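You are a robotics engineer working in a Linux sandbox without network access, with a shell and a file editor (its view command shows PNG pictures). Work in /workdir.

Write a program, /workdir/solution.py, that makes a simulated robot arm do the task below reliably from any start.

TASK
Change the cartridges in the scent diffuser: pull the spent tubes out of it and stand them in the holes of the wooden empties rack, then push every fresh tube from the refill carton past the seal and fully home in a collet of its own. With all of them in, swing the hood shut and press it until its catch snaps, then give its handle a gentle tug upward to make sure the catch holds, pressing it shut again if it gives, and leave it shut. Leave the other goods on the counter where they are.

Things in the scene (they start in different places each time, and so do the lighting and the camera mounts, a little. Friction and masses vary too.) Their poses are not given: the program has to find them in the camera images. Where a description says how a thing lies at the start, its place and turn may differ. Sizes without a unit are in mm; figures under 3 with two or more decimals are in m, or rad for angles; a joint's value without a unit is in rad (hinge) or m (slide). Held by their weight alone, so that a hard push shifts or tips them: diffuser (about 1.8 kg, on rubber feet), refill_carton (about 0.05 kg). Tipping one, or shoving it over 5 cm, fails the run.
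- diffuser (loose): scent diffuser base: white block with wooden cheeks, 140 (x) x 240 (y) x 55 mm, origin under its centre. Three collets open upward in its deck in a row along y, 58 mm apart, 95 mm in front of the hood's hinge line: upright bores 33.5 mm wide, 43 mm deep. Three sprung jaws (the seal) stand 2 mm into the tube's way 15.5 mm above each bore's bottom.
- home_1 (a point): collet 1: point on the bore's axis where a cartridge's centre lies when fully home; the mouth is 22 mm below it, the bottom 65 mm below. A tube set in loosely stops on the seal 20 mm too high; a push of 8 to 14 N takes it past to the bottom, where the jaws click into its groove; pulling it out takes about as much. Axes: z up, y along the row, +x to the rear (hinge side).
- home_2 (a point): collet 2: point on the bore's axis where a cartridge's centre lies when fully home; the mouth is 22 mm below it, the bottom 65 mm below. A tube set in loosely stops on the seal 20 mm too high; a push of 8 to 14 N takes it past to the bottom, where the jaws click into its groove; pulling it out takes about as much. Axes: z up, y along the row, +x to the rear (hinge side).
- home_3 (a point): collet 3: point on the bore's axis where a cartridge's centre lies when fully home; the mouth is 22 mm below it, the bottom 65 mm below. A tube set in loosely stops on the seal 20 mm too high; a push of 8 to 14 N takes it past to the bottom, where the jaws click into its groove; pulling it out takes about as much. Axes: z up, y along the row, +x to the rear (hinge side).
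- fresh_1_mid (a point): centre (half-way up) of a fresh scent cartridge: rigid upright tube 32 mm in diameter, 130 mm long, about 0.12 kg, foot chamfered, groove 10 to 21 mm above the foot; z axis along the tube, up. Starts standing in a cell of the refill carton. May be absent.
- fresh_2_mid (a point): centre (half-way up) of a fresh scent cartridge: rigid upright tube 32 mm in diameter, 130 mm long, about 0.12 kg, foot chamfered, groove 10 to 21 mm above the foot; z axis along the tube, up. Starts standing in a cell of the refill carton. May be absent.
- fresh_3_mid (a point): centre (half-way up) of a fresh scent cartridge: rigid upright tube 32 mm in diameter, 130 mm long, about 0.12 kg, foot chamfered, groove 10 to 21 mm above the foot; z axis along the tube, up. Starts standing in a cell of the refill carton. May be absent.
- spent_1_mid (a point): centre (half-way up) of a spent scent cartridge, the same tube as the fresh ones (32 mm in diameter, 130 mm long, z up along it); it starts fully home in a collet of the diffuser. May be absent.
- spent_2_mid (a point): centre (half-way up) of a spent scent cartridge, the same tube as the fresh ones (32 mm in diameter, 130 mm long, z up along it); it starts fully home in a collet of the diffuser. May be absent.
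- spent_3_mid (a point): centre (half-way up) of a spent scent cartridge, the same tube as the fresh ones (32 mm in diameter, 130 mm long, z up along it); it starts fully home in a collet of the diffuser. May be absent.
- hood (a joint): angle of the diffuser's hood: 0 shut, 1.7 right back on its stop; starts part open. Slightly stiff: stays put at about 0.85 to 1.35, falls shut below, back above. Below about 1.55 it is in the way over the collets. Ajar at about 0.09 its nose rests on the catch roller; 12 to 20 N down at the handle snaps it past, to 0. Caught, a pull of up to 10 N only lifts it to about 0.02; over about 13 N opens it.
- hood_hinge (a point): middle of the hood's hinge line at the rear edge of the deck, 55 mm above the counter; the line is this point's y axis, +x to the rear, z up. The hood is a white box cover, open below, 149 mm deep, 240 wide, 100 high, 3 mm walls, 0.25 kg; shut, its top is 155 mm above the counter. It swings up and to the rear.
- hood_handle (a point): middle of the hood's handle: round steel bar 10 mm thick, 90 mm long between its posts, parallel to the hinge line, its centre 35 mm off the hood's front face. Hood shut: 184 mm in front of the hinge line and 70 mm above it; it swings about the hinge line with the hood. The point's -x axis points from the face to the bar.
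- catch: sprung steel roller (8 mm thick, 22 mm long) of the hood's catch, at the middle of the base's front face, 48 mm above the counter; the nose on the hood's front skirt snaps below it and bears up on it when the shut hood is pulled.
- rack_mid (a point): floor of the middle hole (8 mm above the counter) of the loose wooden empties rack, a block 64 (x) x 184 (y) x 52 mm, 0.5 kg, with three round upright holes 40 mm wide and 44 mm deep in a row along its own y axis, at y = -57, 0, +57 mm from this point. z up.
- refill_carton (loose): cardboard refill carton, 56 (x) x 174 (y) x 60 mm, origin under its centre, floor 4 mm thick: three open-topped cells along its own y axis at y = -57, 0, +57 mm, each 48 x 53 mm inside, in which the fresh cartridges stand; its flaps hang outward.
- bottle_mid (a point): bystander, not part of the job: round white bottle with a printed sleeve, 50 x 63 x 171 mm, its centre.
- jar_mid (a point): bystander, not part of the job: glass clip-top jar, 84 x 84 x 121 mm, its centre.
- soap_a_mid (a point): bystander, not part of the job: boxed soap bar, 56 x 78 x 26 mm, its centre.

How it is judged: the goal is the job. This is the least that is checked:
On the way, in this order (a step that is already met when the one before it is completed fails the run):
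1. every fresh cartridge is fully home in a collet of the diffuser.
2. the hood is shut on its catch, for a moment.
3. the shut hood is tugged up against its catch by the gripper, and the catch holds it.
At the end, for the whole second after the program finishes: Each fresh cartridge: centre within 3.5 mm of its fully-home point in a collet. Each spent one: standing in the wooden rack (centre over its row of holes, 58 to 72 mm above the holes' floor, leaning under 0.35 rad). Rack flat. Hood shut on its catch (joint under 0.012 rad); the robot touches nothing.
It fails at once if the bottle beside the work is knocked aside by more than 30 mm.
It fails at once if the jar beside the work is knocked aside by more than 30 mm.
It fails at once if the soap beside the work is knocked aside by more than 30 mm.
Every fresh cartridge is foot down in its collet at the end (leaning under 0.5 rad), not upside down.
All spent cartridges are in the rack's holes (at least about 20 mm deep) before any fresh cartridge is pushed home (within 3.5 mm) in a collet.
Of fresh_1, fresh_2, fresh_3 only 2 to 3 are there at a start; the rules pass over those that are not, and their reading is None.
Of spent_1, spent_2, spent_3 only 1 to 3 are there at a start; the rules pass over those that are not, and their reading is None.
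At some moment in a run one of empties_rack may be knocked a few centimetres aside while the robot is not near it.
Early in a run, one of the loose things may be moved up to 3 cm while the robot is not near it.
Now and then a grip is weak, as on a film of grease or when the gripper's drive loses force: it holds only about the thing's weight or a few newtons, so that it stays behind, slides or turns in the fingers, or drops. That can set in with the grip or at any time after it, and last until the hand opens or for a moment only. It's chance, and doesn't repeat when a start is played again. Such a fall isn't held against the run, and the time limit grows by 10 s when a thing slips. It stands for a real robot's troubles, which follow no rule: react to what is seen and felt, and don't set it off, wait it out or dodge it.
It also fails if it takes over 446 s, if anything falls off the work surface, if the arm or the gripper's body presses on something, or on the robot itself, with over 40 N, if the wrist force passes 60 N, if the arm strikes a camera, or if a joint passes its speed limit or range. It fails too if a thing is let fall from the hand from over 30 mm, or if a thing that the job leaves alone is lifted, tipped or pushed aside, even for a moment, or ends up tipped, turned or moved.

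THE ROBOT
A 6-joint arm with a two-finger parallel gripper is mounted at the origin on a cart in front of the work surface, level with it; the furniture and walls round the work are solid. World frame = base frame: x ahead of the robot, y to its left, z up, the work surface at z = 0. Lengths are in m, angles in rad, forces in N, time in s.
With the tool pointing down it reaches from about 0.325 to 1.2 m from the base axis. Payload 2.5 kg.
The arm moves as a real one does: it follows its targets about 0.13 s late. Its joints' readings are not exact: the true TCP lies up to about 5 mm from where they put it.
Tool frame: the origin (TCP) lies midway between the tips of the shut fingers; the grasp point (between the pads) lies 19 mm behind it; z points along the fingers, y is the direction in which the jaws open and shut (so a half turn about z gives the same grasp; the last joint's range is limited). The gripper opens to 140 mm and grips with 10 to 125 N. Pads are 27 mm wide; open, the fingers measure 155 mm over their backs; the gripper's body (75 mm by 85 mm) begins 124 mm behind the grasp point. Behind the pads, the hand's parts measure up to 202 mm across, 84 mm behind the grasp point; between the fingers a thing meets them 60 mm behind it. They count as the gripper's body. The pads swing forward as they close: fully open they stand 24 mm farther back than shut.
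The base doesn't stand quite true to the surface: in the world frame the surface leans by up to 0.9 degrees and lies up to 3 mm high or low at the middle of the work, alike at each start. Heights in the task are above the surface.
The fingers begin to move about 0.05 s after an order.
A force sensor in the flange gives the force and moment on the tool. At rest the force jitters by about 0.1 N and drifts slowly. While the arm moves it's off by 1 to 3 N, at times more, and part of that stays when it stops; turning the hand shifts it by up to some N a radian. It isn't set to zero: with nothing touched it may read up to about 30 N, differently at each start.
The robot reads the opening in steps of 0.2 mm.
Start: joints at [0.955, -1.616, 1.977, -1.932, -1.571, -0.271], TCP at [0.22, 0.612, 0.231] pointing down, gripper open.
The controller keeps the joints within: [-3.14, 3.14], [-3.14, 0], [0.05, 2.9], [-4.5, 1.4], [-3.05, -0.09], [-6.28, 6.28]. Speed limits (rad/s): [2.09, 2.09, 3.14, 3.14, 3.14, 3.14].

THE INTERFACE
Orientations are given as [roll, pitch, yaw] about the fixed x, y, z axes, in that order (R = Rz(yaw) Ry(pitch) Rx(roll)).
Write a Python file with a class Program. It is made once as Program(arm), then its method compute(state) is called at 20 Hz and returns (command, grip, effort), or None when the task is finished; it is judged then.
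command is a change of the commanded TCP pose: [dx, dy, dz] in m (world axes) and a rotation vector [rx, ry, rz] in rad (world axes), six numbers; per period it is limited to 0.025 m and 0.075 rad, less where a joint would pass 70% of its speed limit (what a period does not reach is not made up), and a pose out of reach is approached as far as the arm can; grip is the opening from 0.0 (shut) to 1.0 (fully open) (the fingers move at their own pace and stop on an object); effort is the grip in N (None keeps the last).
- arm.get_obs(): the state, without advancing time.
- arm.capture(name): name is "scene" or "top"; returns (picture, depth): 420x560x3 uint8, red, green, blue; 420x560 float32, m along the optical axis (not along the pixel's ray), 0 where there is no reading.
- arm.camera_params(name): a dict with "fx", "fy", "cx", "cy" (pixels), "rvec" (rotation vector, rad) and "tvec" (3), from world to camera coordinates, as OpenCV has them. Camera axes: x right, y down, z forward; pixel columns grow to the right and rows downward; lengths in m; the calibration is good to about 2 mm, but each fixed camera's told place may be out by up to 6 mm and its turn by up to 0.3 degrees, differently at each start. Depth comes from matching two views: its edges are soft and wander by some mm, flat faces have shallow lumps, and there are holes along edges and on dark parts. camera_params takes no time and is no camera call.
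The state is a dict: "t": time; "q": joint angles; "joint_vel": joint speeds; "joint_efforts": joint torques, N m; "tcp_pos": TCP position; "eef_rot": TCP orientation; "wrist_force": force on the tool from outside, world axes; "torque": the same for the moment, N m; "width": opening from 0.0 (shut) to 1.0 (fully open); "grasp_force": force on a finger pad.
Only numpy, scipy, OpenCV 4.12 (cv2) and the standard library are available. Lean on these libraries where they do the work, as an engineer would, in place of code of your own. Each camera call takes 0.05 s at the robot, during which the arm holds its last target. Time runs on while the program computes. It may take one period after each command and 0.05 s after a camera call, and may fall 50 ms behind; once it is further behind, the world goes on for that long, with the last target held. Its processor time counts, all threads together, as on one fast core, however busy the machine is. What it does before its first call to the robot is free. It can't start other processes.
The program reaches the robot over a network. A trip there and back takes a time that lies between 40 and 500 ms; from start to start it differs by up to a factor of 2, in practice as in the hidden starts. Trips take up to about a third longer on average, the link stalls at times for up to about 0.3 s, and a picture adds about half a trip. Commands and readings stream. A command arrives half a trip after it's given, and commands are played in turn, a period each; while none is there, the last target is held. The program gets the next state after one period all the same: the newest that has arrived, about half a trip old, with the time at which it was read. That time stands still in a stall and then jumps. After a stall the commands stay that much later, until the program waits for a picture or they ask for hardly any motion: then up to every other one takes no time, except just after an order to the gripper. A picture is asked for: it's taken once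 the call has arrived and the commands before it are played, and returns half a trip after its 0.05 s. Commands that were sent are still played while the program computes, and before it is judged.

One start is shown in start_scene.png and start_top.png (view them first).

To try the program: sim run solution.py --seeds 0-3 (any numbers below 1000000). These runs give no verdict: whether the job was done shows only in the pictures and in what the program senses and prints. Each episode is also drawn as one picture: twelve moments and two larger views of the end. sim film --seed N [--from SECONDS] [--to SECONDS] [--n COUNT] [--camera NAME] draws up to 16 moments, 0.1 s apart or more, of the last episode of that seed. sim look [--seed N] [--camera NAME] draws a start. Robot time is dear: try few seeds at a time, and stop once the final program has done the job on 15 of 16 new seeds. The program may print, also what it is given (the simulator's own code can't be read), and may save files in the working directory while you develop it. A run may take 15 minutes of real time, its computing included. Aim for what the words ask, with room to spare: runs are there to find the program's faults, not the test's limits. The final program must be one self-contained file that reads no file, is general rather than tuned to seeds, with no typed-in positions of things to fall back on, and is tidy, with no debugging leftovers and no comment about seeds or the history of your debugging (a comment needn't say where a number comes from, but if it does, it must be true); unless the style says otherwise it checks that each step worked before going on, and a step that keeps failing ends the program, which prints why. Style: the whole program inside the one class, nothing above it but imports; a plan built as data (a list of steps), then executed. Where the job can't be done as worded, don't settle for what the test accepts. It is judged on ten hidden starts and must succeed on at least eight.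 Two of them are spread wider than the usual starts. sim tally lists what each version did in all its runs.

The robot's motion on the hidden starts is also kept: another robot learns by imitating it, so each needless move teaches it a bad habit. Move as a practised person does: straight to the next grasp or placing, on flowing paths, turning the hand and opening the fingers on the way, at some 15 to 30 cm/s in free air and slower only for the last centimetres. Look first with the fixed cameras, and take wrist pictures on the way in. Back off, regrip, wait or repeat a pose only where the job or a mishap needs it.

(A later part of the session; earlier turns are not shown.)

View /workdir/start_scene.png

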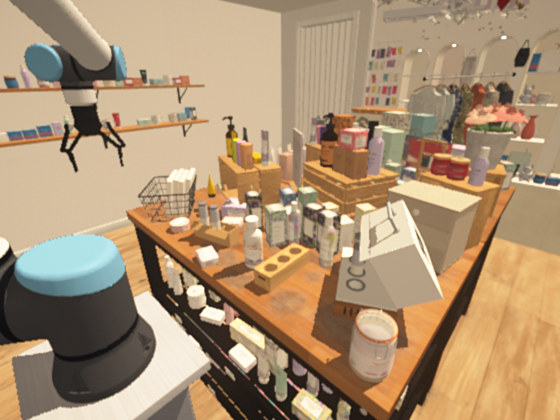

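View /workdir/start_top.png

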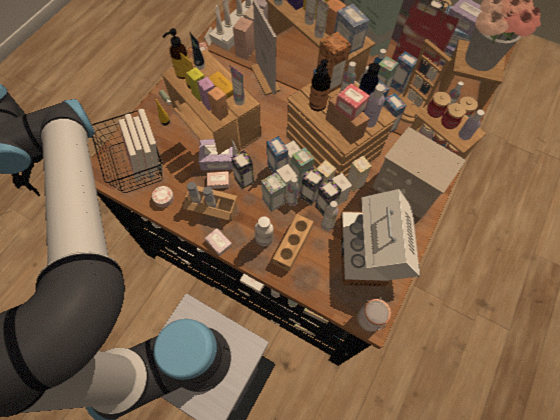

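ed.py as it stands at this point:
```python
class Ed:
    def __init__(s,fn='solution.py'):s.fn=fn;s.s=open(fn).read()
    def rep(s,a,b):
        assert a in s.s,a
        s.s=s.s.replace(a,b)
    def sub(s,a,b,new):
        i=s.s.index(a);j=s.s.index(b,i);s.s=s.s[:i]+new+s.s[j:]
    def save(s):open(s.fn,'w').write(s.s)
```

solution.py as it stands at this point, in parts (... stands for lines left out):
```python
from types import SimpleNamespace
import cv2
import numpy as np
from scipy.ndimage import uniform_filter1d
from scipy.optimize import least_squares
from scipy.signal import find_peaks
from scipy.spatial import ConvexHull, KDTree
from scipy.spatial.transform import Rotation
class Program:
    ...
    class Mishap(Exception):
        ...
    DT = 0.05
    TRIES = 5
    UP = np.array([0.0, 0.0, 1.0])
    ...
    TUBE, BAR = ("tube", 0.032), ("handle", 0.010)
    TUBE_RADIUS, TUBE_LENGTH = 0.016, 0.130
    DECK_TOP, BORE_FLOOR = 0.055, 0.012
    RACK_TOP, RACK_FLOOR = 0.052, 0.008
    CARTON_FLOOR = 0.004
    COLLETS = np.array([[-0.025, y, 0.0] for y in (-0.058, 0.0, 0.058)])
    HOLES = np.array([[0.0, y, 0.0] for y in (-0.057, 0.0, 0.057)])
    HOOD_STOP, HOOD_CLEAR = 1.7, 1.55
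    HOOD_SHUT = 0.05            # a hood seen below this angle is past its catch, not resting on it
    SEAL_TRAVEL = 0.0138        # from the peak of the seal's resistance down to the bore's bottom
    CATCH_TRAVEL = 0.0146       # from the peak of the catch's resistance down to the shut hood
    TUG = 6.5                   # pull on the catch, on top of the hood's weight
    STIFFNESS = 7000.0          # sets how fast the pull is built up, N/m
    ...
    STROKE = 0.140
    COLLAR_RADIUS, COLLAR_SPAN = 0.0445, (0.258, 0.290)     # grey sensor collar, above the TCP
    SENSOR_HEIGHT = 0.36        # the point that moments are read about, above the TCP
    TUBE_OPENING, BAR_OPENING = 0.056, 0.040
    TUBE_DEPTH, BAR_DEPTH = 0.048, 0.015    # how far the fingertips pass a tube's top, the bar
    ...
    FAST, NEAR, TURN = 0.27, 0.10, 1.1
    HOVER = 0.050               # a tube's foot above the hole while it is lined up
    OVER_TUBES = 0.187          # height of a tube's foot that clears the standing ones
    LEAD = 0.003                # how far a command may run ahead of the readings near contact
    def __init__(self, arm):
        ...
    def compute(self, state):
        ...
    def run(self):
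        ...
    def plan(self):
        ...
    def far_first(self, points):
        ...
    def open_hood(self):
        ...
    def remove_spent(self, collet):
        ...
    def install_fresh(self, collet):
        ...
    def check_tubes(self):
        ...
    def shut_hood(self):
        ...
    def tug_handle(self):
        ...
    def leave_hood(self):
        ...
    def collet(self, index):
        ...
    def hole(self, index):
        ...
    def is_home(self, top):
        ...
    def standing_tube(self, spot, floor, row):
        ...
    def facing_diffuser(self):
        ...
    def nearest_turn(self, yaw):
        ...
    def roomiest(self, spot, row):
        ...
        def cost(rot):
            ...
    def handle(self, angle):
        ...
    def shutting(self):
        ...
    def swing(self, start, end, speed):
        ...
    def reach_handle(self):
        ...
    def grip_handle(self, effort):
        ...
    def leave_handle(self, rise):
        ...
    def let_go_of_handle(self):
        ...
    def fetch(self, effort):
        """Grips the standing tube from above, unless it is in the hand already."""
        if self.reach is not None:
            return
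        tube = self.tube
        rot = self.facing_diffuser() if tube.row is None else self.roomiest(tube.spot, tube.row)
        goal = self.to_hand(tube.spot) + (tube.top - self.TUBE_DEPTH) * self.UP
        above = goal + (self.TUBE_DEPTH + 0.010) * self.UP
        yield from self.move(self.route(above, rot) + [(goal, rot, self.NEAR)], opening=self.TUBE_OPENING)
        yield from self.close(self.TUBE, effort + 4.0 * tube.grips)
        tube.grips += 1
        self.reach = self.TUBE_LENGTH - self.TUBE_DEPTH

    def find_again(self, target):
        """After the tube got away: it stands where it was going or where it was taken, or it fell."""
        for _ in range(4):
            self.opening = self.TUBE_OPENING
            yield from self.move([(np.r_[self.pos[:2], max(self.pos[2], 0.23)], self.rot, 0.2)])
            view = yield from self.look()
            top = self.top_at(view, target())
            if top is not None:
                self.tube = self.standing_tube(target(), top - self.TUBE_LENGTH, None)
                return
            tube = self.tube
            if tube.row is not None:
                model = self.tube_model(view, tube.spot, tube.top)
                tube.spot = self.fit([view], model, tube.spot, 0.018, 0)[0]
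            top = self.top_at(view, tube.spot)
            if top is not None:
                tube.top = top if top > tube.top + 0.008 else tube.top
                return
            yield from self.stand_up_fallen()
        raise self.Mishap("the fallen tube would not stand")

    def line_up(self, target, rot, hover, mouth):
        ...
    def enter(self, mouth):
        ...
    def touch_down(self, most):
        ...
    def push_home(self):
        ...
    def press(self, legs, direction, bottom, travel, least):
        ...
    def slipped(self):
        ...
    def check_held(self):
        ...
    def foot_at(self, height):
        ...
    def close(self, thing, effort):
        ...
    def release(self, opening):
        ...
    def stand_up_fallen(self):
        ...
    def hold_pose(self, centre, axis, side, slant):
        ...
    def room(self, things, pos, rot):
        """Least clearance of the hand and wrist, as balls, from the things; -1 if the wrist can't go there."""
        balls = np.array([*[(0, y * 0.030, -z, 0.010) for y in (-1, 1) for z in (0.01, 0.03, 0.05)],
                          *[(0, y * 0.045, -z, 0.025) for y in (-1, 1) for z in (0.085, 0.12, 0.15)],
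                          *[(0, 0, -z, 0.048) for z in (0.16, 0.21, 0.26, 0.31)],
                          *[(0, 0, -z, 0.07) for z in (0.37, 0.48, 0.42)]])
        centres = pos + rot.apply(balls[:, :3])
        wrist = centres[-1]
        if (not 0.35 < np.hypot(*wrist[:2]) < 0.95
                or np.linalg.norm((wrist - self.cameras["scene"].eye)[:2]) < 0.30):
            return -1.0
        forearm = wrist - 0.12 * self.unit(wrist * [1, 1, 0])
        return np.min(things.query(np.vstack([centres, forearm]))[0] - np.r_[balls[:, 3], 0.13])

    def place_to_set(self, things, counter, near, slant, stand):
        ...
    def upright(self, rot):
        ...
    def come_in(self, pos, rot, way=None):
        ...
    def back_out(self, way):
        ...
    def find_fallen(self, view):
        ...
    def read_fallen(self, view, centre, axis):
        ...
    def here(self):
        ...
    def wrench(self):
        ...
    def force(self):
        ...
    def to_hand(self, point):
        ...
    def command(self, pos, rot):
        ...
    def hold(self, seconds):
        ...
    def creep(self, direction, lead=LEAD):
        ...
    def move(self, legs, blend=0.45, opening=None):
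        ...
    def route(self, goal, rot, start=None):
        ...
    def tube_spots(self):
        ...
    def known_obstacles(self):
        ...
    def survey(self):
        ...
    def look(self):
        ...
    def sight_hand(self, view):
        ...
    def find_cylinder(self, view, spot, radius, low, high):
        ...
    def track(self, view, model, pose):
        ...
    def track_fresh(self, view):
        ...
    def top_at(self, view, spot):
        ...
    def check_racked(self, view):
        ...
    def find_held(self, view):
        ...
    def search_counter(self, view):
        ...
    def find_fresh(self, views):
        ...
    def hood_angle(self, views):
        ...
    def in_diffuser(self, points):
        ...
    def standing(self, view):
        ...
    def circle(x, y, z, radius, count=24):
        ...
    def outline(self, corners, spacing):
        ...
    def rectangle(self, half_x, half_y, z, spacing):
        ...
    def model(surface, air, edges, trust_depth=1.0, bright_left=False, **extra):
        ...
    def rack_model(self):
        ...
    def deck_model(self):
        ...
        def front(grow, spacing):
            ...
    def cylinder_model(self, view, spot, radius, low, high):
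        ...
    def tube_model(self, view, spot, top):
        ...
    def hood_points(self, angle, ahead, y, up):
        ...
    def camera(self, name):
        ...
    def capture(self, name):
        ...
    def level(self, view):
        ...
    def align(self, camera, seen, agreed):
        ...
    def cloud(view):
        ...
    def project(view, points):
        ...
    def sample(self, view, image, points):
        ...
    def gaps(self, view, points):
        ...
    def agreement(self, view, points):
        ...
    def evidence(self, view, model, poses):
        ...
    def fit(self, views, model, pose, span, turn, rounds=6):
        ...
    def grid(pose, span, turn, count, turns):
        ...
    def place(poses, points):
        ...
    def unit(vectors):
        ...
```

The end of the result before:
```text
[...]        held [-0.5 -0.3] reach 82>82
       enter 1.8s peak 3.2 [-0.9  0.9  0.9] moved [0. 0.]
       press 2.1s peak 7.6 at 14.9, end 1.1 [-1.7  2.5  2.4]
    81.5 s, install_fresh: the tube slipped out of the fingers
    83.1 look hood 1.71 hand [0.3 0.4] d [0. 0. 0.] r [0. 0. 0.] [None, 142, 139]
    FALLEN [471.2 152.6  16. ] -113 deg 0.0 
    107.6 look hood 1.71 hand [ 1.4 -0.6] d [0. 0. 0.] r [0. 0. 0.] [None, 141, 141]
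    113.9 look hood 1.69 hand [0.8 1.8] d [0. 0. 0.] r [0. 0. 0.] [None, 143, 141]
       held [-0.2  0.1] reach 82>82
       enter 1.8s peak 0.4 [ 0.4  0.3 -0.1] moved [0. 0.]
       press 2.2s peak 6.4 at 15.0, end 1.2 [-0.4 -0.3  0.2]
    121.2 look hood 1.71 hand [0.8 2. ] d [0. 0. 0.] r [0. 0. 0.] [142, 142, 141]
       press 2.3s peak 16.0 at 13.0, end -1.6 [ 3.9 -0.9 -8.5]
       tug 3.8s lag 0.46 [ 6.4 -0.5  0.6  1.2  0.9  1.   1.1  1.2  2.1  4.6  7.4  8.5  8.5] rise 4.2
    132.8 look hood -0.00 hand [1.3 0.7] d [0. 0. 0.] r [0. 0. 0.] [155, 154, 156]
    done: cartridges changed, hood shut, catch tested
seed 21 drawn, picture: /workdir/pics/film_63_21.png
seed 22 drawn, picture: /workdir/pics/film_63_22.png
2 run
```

```bash
cd /workdir && sim film --seed 22 --from 79 --to 116 --n 16 --camera scene | tail -2; ls -t pics | head -5
```

```text
picture: /workdir/pics/part_1_22.png
part_1_22.png
film_63_22.png
film_63_21.png
run_9088_86.png
run_7415_47.png
```

View /workdir/pics/part_1_22.png

View /workdir/pics/run_9088_86.png

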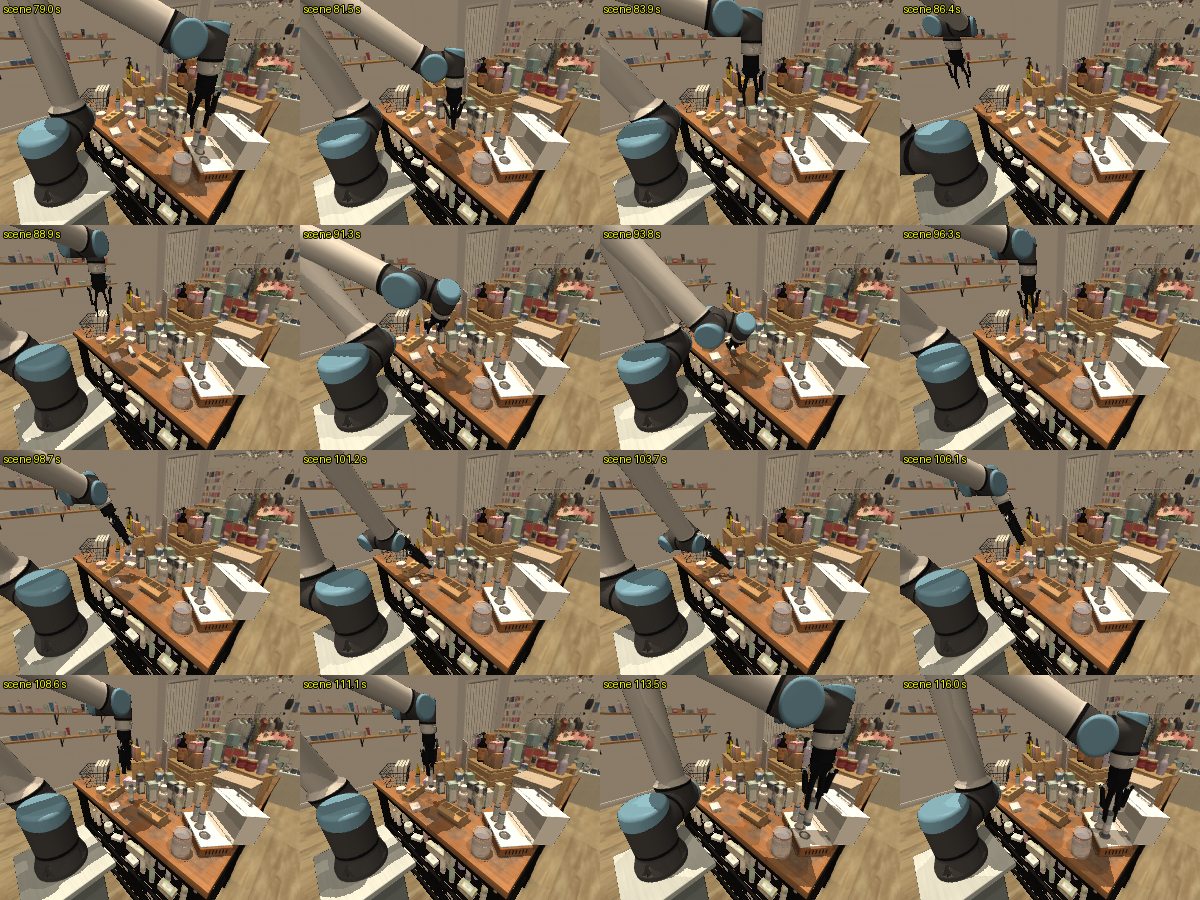

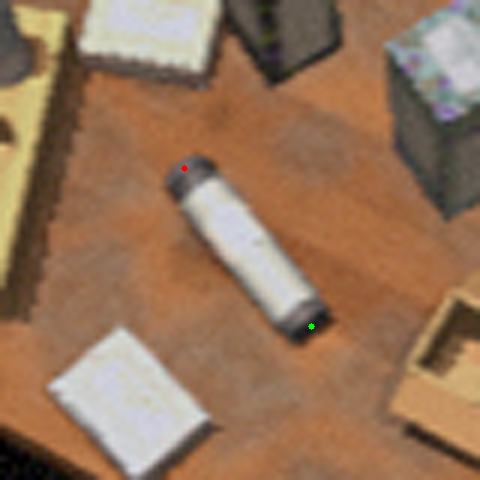

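```bash
cd /workdir && sim film --seed 22 --from 24 --to 62 --n 16 --camera scene | tail -1; sim film --seed 22 --from 62 --to 80 --n 16 --camera scene | tail -1
```

```text
picture: /workdir/pics/part_2_22.png
picture: /workdir/pics/part_3_22.png
```

View /workdir/pics/part_2_22.png

View /workdir/pics/part_3_22.png

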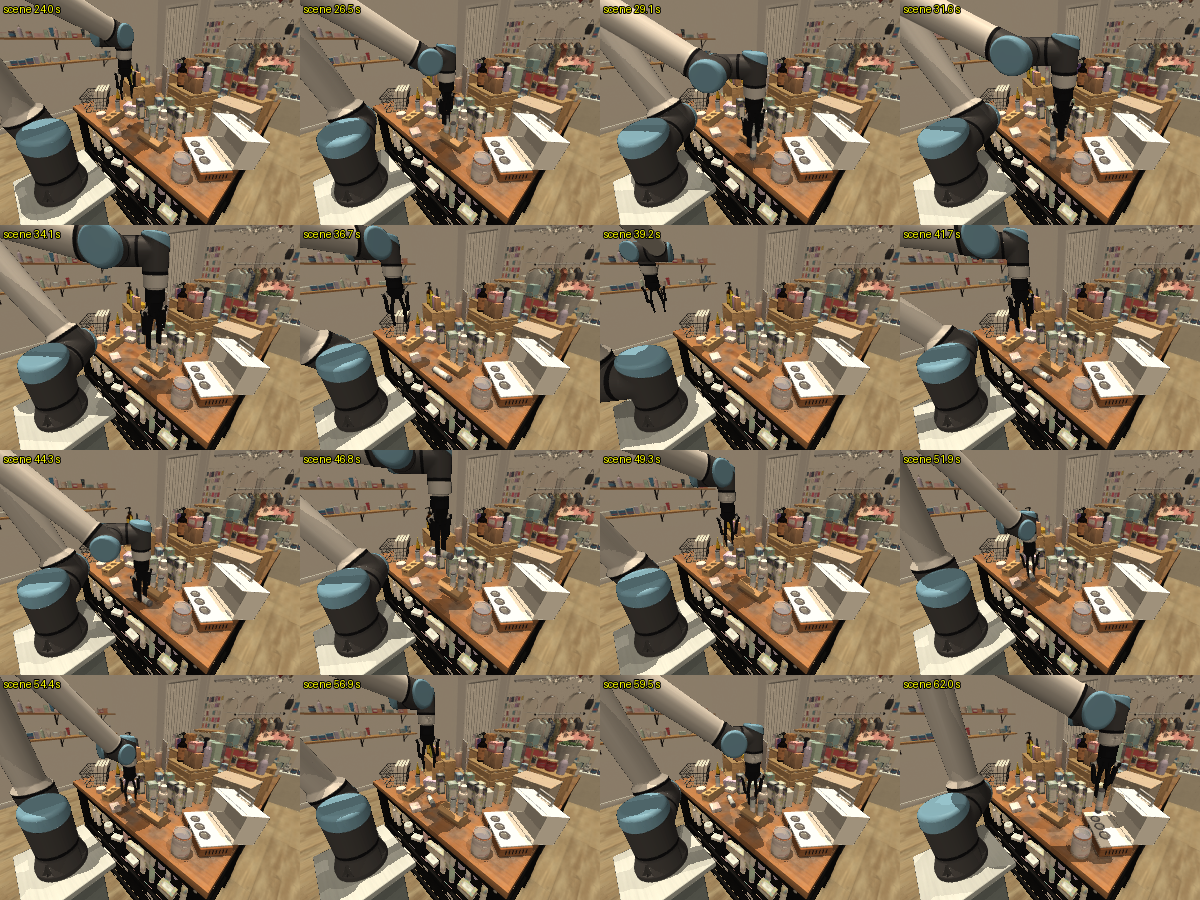

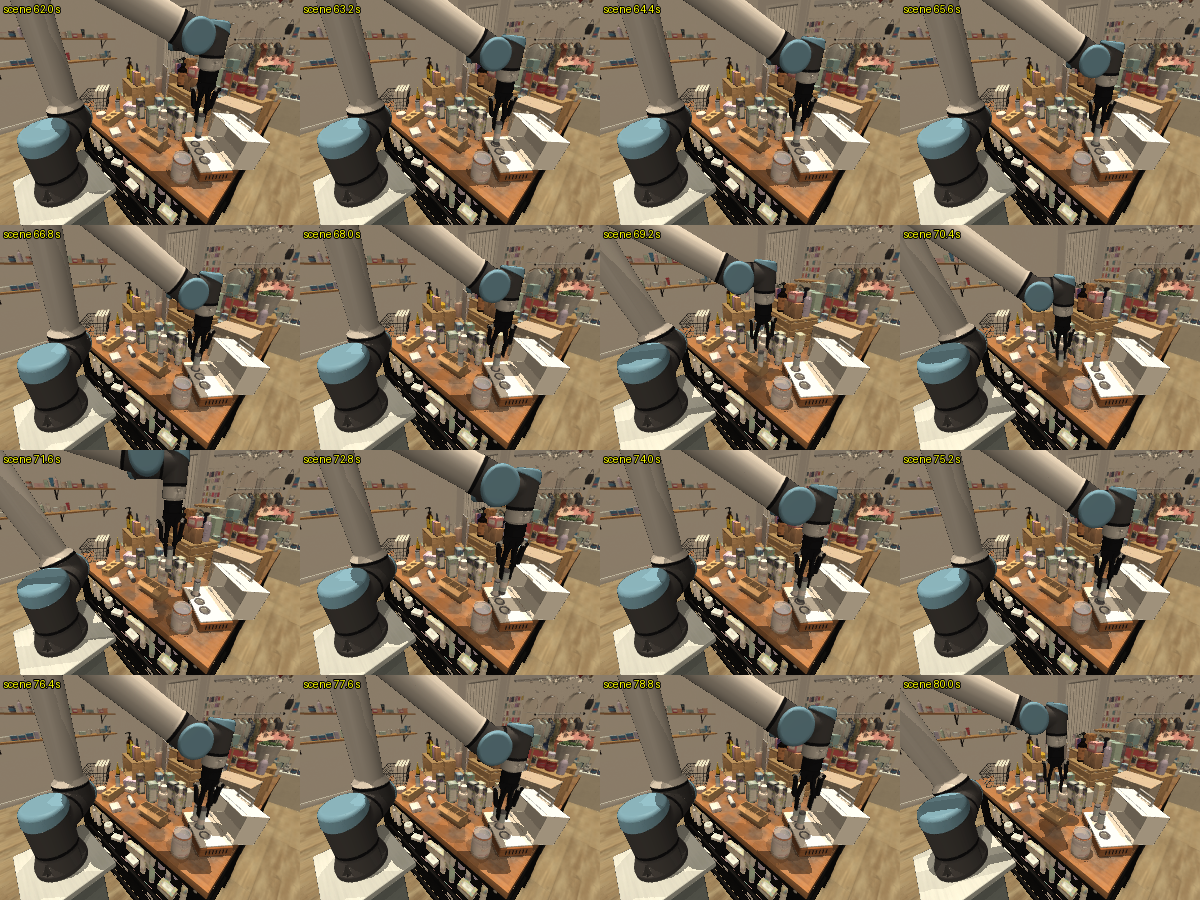

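```bash
cd /workdir && cat > e10.py <<'E'
from ed import Ed
e=Ed()
e.sub("            tube = self.tube\n            if tube.row is not None:","            yield from self.stand_up_fallen()","""            tube, spot = self.tube, self.tube.spot
            if tube.row is not None:
                spot = self.fit([view], self.tube_model(view, spot, tube.top), spot, 0.018, 0)[0]
            top = self.top_at(view, spot)
            neighbour = any(np.linalg.norm(spot - other) < 0.03 for other in self.tube_spots())
            if top is not None and not neighbour:
                tube.spot, tube.top = spot, top if top > tube.top + 0.008 else tube.top
                return
""")
e.rep('''"""Least clearance of the hand and wrist, as balls, from the things; -1 if the wrist can't go there."""''','''"""Least clearance of the hand and wrist from the things; -1 if the wrist can't go there."""''')
e.save()
E
python3 e10.py; sed -n 304,328p solution.py; sim run drop.py --seeds 22 2>&1 | tail -50
```

```text
        self.reach = self.TUBE_LENGTH - self.TUBE_DEPTH

    def find_again(self, target):
        """After the tube got away: it stands where it was going or where it was taken, or it fell."""
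        for _ in range(4):
            self.opening = self.TUBE_OPENING
            yield from self.move([(np.r_[self.pos[:2], max(self.pos[2], 0.23)], self.rot, 0.2)])
            view = yield from self.look()
            top = self.top_at(view, target())
            if top is not None:
                self.tube = self.standing_tube(target(), top - self.TUBE_LENGTH, None)
                return
            tube, spot = self.tube, self.tube.spot
            if tube.row is not None:
                spot = self.fit([view], self.tube_model(view, spot, tube.top), spot, 0.018, 0)[0]
            top = self.top_at(view, spot)
            neighbour = any(np.linalg.norm(spot - other) < 0.03 for other in self.tube_spots())
            if top is not None and not neighbour:
                tube.spot, tube.top = spot, top if top > tube.top + 0.008 else tube.top
                return
            yield from self.stand_up_fallen()
        raise self.Mishap("the fallen tube would not stand")

    def line_up(self, target, rot, hover, mouth):
        """Carries the held tube over a hole, and brings its foot to just above the mouth."""
seed 22: ran (131.92 s, 3.23 s of it while the program computed)
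  peaks (forces smoothed over 0.04 s; joint_speed as a share of its limit): {'wrist_N': 25.71, 'joint_speed': 0.42}
  printed:
    /workdir/data/run_9088.pkl
    7.2 look hood 1.21 hand [1.7 2.5] d [0. 0. 0.] r [ 17.9 -11.    0.3] [142, None, None]
    11.4 look hood 1.71 hand [1.3 2.3] d [0. 0. 0.] r [0. 0. 0.] [143, None, None]
    18.5 look hood 1.71 hand [-2.1  0.9] d [0. 0. 0.] r [0. 0. 0.] [None, None, None]
       held [-4.3  1.2] reach 82>82
       enter 2.0s peak 1.4 [-0.1  0.6  0.4] moved [0. 0.]
    RIG [ 367.4 -153.9    0. ] cap toward 91 deg 0.047098917654100014
    33.4 s, install_fresh: rigged drop
    34.6 look hood 1.71 hand [1.3 1.9] d [0. 0. 0.] r [0. 0. 0.] [None, None, None]
    FALLEN [364.6 -74.6  16. ] 92 deg 0.0 
    57.8 look hood 1.70 hand [ 0.7 -0.7] d [0. 0. 0.] r [0. 0. 0.] [None, None, None]
    FALLEN [466.2 149.4  16. ] -113 deg 0.0 
    84.9 look hood 1.71 hand [1.3 0.5] d [0. 0. 0.] r [0. 0. 0.] [None, None, None]
    90.6 look hood 1.71 hand [1.7 1.2] d [0. 0. 0.] r [0. 0. 0.] [None, None, 162]
       held [1.3 1.4] reach 82>82
       enter 1.9s peak 1.4 [-0.4  0.3  0.6] moved [0. 0.]
       press 2.1s peak 6.9 at 14.8, end 1.0 [-1.7  0.7  1.3]
    101.4 look hood 1.72 hand [1.4 2.7] d [0. 0. 0.] r [0. 0. 0.] [None, None, 141]
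       held [-0.2  1.5] reach 82>82
       enter 1.9s peak 0.7 [-0.2  0.1 -0.2] moved [0. 0.]
       press 2.2s peak 6.9 at 14.4, end 0.6 [-1.4  1.4  0.7]
    112.7 look hood 1.71 hand [1.8 2.9] d [0. 0. 0.] r [0. 0. 0.] [122, 142, 140]
       held [0.4 0.8] reach 82>82
       enter 1.8s peak 0.3 [-0.4 -0.2  0. ] moved [0. 0.]
       press 2.2s peak 6.5 at 14.7, end 0.9 [-1.2  0.7  0.7]
    120.3 look hood 1.71 hand [1.5 3. ] d [0. 0. 0.] r [0. 0. 0.] [142, 141, 140]
       press 2.4s peak 10.4 at 11.6, end -3.0 [ 1.1 -0.2 -0.2]
       tug 2.4s lag 0.46 [ -0.2 -11.8 -10.5  -5.4  -5.4  -2.9   1.    1. ] rise 4.6
    130.4 look hood -0.00 hand [1.4 2.3] d [0. 0. 0.] r [0. 0. 0.] [155, 153, 156]
    done: cartridges changed, hood shut, catch tested
seed 22 drawn, picture: /workdir/pics/film_64_22.png
1 run
```

```bash
cd /workdir && cat show.py tab.py; python3 - <<'E'
import pickle,numpy as np
np.set_printoptions(precision=1,suppress=True,linewidth=200)
f=open('data/run_9088.pkl','rb');R=[]
while 1:
    try:r=pickle.load(f)
    except EOFError:break
    if isinstance(r,tuple):R.append(r)
f0=None
for tag,st,cmd,op in R:
    if 120.3<st['t']<130:
        if f0 is None:f0=np.array(st['wrist_force'])
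        if st['t']>123.5: print('%-12s %.2f z %.1f cmd %.1f w %.1f gf %.1f'%(tag,st['t'],st['tcp_pos'][2]*1000,cmd[2]*1000,st['width']*140,st['grasp_force']),np.array(st['wrist_force'])-f0)
E
```

```text

import pickle,sys,numpy as np,cv2
def rd(fn):
    f=open(fn,'rb');log=[];pics=[]
    while 1:
        try:x=pickle.load(f)
        except Exception:break
        (pics if isinstance(x,dict) else log).append(x)
    return log,pics
def plot(log,t0,t1,fn,W=1900):
    L=[l for l in log if t0<=l[1]['t']<=t1];t=np.array([l[1]['t'] for l in L]);X=((t-t0)/(t1-t0)*W).astype(int)
    im=np.full((1000,W,3),255,np.uint8);F=np.array([l[1]['wrist_force'] for l in L]);F=F-np.median(F,0)
    for f in range(-20,50,5): cv2.line(im,(0,450-f*10),(W,450-f*10),(220,)*3);cv2.putText(im,str(f),(0,450-f*10),0,.4,(0,0,0))
    for z in range(60,280,20): y=int(1000-(z-60)*1.6);cv2.line(im,(0,y),(W,y),(220,)*3);cv2.putText(im,str(z),(0,y),0,.4,(0,0,0))
    for s in range(int(t0)+1,int(t1)+1): x=int((s-t0)/(t1-t0)*W);cv2.line(im,(x,0),(x,1000),(235,)*3);cv2.putText(im,str(s),(x,995),0,.35,(0,0,0))
    def P(y,c): cv2.polylines(im,[np.c_[X,y].astype(np.int32)],False,c,1,cv2.LINE_AA)
    for k,c in enumerate(((0,0,255),(0,160,0),(255,0,0))):P(450-F[:,k]*10,c)
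    P(1000-(np.array([l[1]['tcp_pos'][2] for l in L])*1000-60)*1.6,(0,0,0));P(1000-np.array([l[1]['width'] for l in L])*140*1.6,(200,0,200))
    for i,l in enumerate(L):
        if i==0 or l[0]!=L[i-1][0]:cv2.putText(im,l[0],(X[i],15+15*(i%5)),0,.45,(0,0,0))
    cv2.imwrite(fn,im)
if __name__=='__main__':
    log,pics=rd(sys.argv[1]);plot(log,float(sys.argv[2]),min(float(sys.argv[3]),log[-1][1]['t']),sys.argv[4] if len(sys.argv)>4 else 'pics/d.png')
import sys,numpy as np
from show import rd
log,pics=rd(sys.argv[1]);np.set_printoptions(precision=1,suppress=True,linewidth=200,floatmode='fixed')
for a in sys.argv[2:]:
    t0,t1,*k=map(float,a.split(':'));L=[l for l in log if t0<=l[1]['t']<=t1];f0=L[0][1]['wrist_force'];m0=L[0][1]['torque']
    for tag,st,p,g in [l[:4] for l in L[::int(k[0]) if k else 1]]: print(tag,'%.2f'%st['t'],'cmd %.1f'%(p[2]*1000),st['tcp_pos']*1000,st['wrist_force']-f0,(st['torque']-m0)*100,'%.1f %.1f'%(st['width']*140,st['grasp_force']))
    print()
shut_hood    123.54 z 174.9 cmd 127.4 w 8.6 gf 19.7 [-0.1  0.6  1.5]
shut_hood    123.59 z 168.7 cmd 125.7 w 8.6 gf 19.8 [-0.   0.5  0.9]
shut_hood    123.63 z 163.4 cmd 124.8 w 8.6 gf 19.8 [ 0.9 -0.1  0.8]
shut_hood    123.70 z 155.4 cmd 124.0 w 8.6 gf 19.9 [-0.3  0.1  1.9]
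shut_hood    123.72 z 152.6 cmd 123.5 w 8.6 gf 19.8 [-0.7 -0.6  1.2]
shut_hood    123.77 z 148.2 cmd 123.1 w 8.6 gf 19.7 [ 0.6 -0.1  0.7]
shut_hood    123.83 z 141.6 cmd 123.0 w 8.6 gf 19.6 [ 1.7 -0.4  1. ]
press        123.89 z 136.5 cmd 122.9 w 8.6 gf 19.4 [ 2.8 -1.7 -0.2]
press        123.95 z 132.3 cmd 122.6 w 8.6 gf 19.3 [ 2.7 -1.8 -1.6]
press        123.95 z 132.3 cmd 122.2 w 8.6 gf 19.3 [ 2.7 -1.8 -1.6]
press        123.95 z 132.3 cmd 121.7 w 8.6 gf 19.3 [ 2.7 -1.8 -1.6]
press        123.95 z 132.3 cmd 121.0 w 8.6 gf 19.3 [ 2.7 -1.8 -1.6]
press        123.95 z 132.3 cmd 120.3 w 8.6 gf 19.3 [ 2.7 -1.8 -1.6]
press        124.19 z 124.3 cmd 119.7 w 8.6 gf 19.2 [ 5.  -3.2 -2.3]
press        124.24 z 123.8 cmd 119.0 w 8.6 gf 19.2 [ 5.3 -3.4 -2.2]
press        124.29 z 123.6 cmd 118.3 w 8.6 gf 19.2 [ 4.6 -3.4 -2.3]
press        124.33 z 123.5 cmd 117.6 w 8.6 gf 19.2 [ 4.7 -3.3 -2.1]
press        124.38 z 123.4 cmd 117.0 w 8.6 gf 19.2 [ 4.6 -3.  -1.9]
press        124.45 z 123.2 cmd 116.3 w 8.6 gf 19.2 [ 4.5 -3.  -1.6]
press        124.50 z 122.9 cmd 115.6 w 8.6 gf 19.2 [ 4.2 -2.5 -1.7]
press        124.55 z 122.5 cmd 114.9 w 8.6 gf 19.2 [ 4.1 -2.2 -1.5]
press        124.58 z 122.3 cmd 114.2 w 8.6 gf 19.2 [ 4.1 -2.  -1.6]
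press        124.63 z 121.7 cmd 113.6 w 8.6 gf 19.2 [ 4.2 -2.2 -1.2]
press        124.68 z 121.1 cmd 112.9 w 8.6 gf 19.2 [ 3.4 -1.6 -0.9]
press        124.75 z 120.2 cmd 112.3 w 8.6 gf 19.2 [ 4.1 -2.2 -0.7]
press        124.79 z 119.6 cmd 111.9 w 8.6 gf 19.2 [ 4.1 -2.1 -0.8]
press        124.84 z 119.0 cmd 111.6 w 8.6 gf 19.2 [ 3.7 -2.  -0.9]
press        124.89 z 118.3 cmd 111.5 w 8.6 gf 19.4 [ 3.3 -1.4  1.5]
press        124.94 z 117.8 cmd 111.5 w 8.6 gf 20.0 [1.3 0.4 8.1]
press        124.97 z 117.5 cmd 111.5 w 8.6 gf 20.3 [ 0.1  1.7 11.6]
press        124.97 z 117.5 cmd 111.5 w 8.6 gf 20.3 [ 0.1  1.7 11.6]
press        124.97 z 117.5 cmd 111.5 w 8.6 gf 20.3 [ 0.1  1.7 11.6]
press        124.97 z 117.5 cmd 111.5 w 8.6 gf 20.3 [ 0.1  1.7 11.6]
press        125.20 z 114.8 cmd 111.5 w 8.6 gf 20.4 [-1.7  2.8 12.6]
press        125.24 z 114.2 cmd 111.5 w 8.6 gf 20.2 [-1.2  1.9  9.9]
press        125.29 z 113.5 cmd 111.2 w 8.6 gf 20.0 [-0.3  1.   8.4]
press        125.33 z 113.0 cmd 110.9 w 8.6 gf 19.9 [-0.2  0.7  7.1]
press        125.38 z 112.5 cmd 110.7 w 8.6 gf 19.8 [0.3 0.4 5.2]
press        125.45 z 112.1 cmd 110.2 w 8.6 gf 19.8 [0.5 0.4 4.9]
press        125.46 z 112.1 cmd 109.6 w 8.6 gf 19.7 [0.6 0.  4.4]
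press        125.51 z 112.0 cmd 108.9 w 8.6 gf 19.7 [0.9 0.3 4.2]
press        125.60 z 111.9 cmd 108.3 w 8.6 gf 19.7 [0.6 0.5 4.7]
press        125.65 z 111.8 cmd 107.7 w 8.6 gf 19.6 [1.1 0.1 3.4]
press        125.65 z 111.8 cmd 107.0 w 8.6 gf 19.6 [1.1 0.1 3.4]
press        125.70 z 111.7 cmd 106.4 w 8.6 gf 19.7 [1.1 0.1 3.6]
press        125.80 z 111.2 cmd 105.7 w 8.6 gf 19.6 [ 1.2 -0.1  3.1]
press        125.84 z 110.9 cmd 105.1 w 8.6 gf 19.6 [1.1 0.2 3. ]
press        125.89 z 110.5 cmd 104.4 w 8.6 gf 19.5 [ 1.1 -0.3  1.9]
press        125.95 z 109.8 cmd 103.8 w 8.6 gf 19.3 [ 1.5 -0.4 -0.3]
press        125.98 z 109.3 cmd 103.1 w 8.6 gf 19.2 [ 1.7 -0.4 -2. ]
press        126.03 z 108.6 cmd 102.5 w 8.6 gf 18.9 [ 2.2 -1.2 -4.4]
press        126.08 z 107.9 cmd 101.9 w 8.6 gf 18.8 [ 2.  -1.7 -5.8]
press        126.15 z 107.0 cmd 101.2 w 8.6 gf 18.6 [ 2.7 -2.2 -8.3]
press        126.17 z 106.6 cmd 100.7 w 8.6 gf 18.4 [ 3.2 -2.3 -9.8]
press        126.22 z 105.9 cmd 100.4 w 8.6 gf 18.6 [ 3.6 -2.9 -7.9]
press        126.28 z 105.4 cmd 100.3 w 8.6 gf 19.1 [ 2.  -0.6 -2.3]
tug_handle   126.33 z 104.9 cmd 100.4 w 8.6 gf 19.2 [ 1.  -0.2 -0.2]
tug_handle   126.38 z 104.4 cmd 100.5 w 8.6 gf 19.2 [ 1.1  0.4 -0.1]
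tug_handle   126.45 z 103.5 cmd 100.7 w 8.6 gf 19.2 [ 1.4  0.1 -0.2]
tug_handle   126.49 z 103.0 cmd 100.9 w 8.6 gf 19.2 [ 1.7  0.1 -0.1]
tug_handle   126.54 z 102.4 cmd 101.0 w 8.6 gf 19.2 [ 1.8  0.1 -0.2]
tug_handle   126.60 z 101.8 cmd 101.2 w 8.6 gf 20.0 [0.1 2.  9.6]
tug_handle   126.64 z 101.6 cmd 101.3 w 8.6 gf 20.4 [-1.7  4.  14.5]
tug_handle   126.70 z 101.4 cmd 101.4 w 8.6 gf 20.8 [-2.9  4.9 18.2]
tug_handle   126.74 z 101.4 cmd 101.4 w 8.6 gf 20.9 [-3.5  5.6 19.8]
tug_handle   126.78 z 101.4 cmd 101.4 w 8.6 gf 20.9 [-3.6  5.8 19.7]
tug_handle   126.83 z 101.4 cmd 101.4 w 8.6 gf 20.8 [-3.3  5.5 18.5]
tug_handle   126.89 z 101.5 cmd 101.4 w 8.6 gf 20.6 [-2.9  4.8 15.9]
tug_handle   126.95 z 101.6 cmd 101.4 w 8.6 gf 20.4 [-2.1  4.1 13.2]
tug_handle   127.00 z 101.6 cmd 101.4 w 8.6 gf 20.2 [-1.3  3.6 11.2]
tug_handle   127.05 z 101.7 cmd 101.4 w 8.6 gf 20.0 [-0.8  2.8  8.8]
tug_handle   127.06 z 101.7 cmd 101.4 w 8.6 gf 20.0 [-0.7  2.8  8.6]
tug_handle   127.10 z 101.7 cmd 101.4 w 8.6 gf 19.9 [-0.4  2.5  7.3]
tug_handle   127.16 z 101.8 cmd 101.4 w 8.6 gf 19.8 [0.  2.4 6.9]
tug_handle   127.25 z 101.8 cmd 101.4 w 8.6 gf 19.8 [0.1 2.1 6.4]
tug_handle   127.28 z 101.8 cmd 101.4 w 8.6 gf 19.8 [0.3 2.2 6.3]
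tug_handle   127.35 z 101.8 cmd 101.5 w 8.6 gf 19.8 [0.1 2.2 6.3]
tug_handle   127.40 z 101.8 cmd 101.6 w 8.6 gf 19.8 [0.2 2.  6.5]
tug_handle   127.45 z 101.8 cmd 101.7 w 8.6 gf 19.8 [0.2 2.3 6.3]
tug_handle   127.50 z 101.8 cmd 101.8 w 8.6 gf 19.8 [0.3 2.3 6.4]
tug_handle   127.54 z 101.8 cmd 101.9 w 8.6 gf 19.8 [0.2 2.3 6.4]
tug_handle   127.58 z 101.8 cmd 102.0 w 8.6 gf 19.8 [0.2 2.2 6.5]
tug_handle   127.62 z 101.8 cmd 102.1 w 8.6 gf 19.8 [0.2 2.2 6.4]
tug_handle   127.70 z 101.8 cmd 102.2 w 8.6 gf 19.8 [0.3 2.1 6. ]
tug_handle   127.72 z 101.8 cmd 102.3 w 8.6 gf 19.7 [0.4 2.1 5.7]
tug_handle   127.80 z 101.9 cmd 102.3 w 8.6 gf 19.6 [0.7 1.4 4.1]
tug_handle   127.83 z 101.9 cmd 102.4 w 8.6 gf 19.5 [0.9 1.2 3.2]
tug_handle   127.88 z 101.9 cmd 102.4 w 8.6 gf 19.4 [1.3 0.9 2.1]
tug_handle   127.95 z 102.0 cmd 102.5 w 8.6 gf 19.3 [1.8 0.4 0.5]
tug_handle   127.98 z 102.0 cmd 102.5 w 8.6 gf 19.2 [ 2.   0.3 -0.4]
tug_handle   128.03 z 102.0 cmd 102.5 w 8.6 gf 19.1 [ 2.3 -0.3 -1.7]
tug_handle   128.08 z 102.1 cmd 102.5 w 8.6 gf 19.1 [ 2.3 -0.3 -2.2]
tug_handle   128.15 z 102.2 cmd 102.5 w 8.6 gf 19.1 [ 2.5 -0.1 -2. ]
tug_handle   128.19 z 102.3 cmd 102.5 w 8.6 gf 19.1 [ 2.6 -0.3 -2.1]
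tug_handle   128.25 z 102.3 cmd 102.5 w 8.6 gf 19.1 [ 2.5 -0.4 -1.9]
tug_handle   128.30 z 102.4 cmd 102.5 w 8.6 gf 19.1 [ 2.6 -0.5 -1.9]
tug_handle   128.34 z 102.4 cmd 102.5 w 8.6 gf 19.1 [ 2.5 -0.3 -2.1]
tug_handle   128.38 z 102.4 cmd 102.5 w 8.6 gf 19.1 [ 2.5 -0.4 -2.1]
tug_handle   128.43 z 102.5 cmd 102.4 w 8.6 gf 19.1 [ 2.4 -0.5 -2. ]
tug_handle   128.48 z 102.5 cmd 102.0 w 8.6 gf 19.1 [ 2.6 -0.4 -2.1]
tug_handle   128.53 z 102.5 cmd 101.6 w 8.6 gf 19.1 [ 2.5 -0.5 -2. ]
tug_handle   128.59 z 102.5 cmd 101.2 w 8.6 gf 19.1 [ 2.5 -0.3 -2. ]
tug_handle   128.62 z 102.5 cmd 100.9 w 8.6 gf 19.1 [ 2.4 -0.5 -2.1]
tug_handle   128.68 z 102.5 cmd 100.8 w 8.6 gf 19.1 [ 2.3 -0.4 -2. ]
release      128.72 z 102.5 cmd 100.8 w 8.6 gf 19.1 [ 2.5 -0.3 -2. ]
release      128.78 z 102.5 cmd 100.8 w 8.6 gf 19.1 [ 2.3 -0.5 -2. ]
release      128.82 z 102.5 cmd 100.8 w 8.6 gf 19.2 [ 2.2 -0.1 -1.4]
release      128.89 z 102.4 cmd 100.8 w 8.6 gf 19.2 [ 1.8  0.3 -0.1]
release      128.95 z 102.1 cmd 100.8 w 8.6 gf 19.2 [ 2.  -0.2 -0.4]
release      129.00 z 101.8 cmd 100.8 w 8.6 gf 19.7 [0.9 0.7 5.1]
leave_handle 129.05 z 101.7 cmd 102.1 w 8.6 gf 20.1 [-0.8  2.3  9.8]
leave_handle 129.05 z 101.7 cmd 104.6 w 8.6 gf 20.1 [-0.8  2.3  9.8]
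leave_handle 129.10 z 101.6 cmd 108.5 w 8.6 gf 20.3 [-1.7  3.2 12.9]
leave_handle 129.20 z 101.5 cmd 113.6 w 9.6 gf 7.8 [-1.7  3.   8.8]
leave_handle 129.25 z 101.1 cmd 120.1 w 20.6 gf 0.0 [ 0.2 -0.  -0.5]
leave_handle 129.30 z 100.9 cmd 127.8 w 33.1 gf 0.0 [ 0.1 -0.1 -0. ]
leave_handle 129.35 z 100.8 cmd 136.8 w 39.8 gf 0.0 [ 0.3  0.  -0.1]
leave_handle 129.38 z 100.8 cmd 145.8 w 39.8 gf 0.0 [ 0.3 -0.1  0.2]
leave_handle 129.42 z 100.9 cmd 154.6 w 40.1 gf 0.0 [ 0.3 -0.  -0.3]
leave_handle 129.48 z 101.9 cmd 162.2 w 40.1 gf 0.0 [-0.1 -0.1 -1.2]
leave_handle 129.51 z 102.7 cmd 168.5 w 40.1 gf 0.0 [ 0.3 -0.3 -1.4]
leave_handle 129.56 z 105.2 cmd 173.5 w 40.1 gf 0.0 [-0.5 -0.4 -1.6]
leave_handle 129.62 z 110.4 cmd 177.2 w 40.1 gf 0.0 [-0.1 -0.7 -1.5]
leave_handle 129.65 z 112.9 cmd 179.6 w 40.1 gf 0.0 [-0.3 -0.5 -1.8]
leave_handle 129.75 z 126.1 cmd 180.8 w 40.1 gf 0.0 [ 1.  -0.1 -1.6]
look         129.76 z 127.4 cmd 180.8 w 40.1 gf 0.0 [ 0.6 -0.  -1. ]
look         129.80 z 134.3 cmd 180.8 w 40.1 gf 0.0 [ 0.4 -0.5 -0.2]
look         129.88 z 148.5 cmd 180.8 w 40.1 gf 0.0 [-0.2  0.1  0.1]
```

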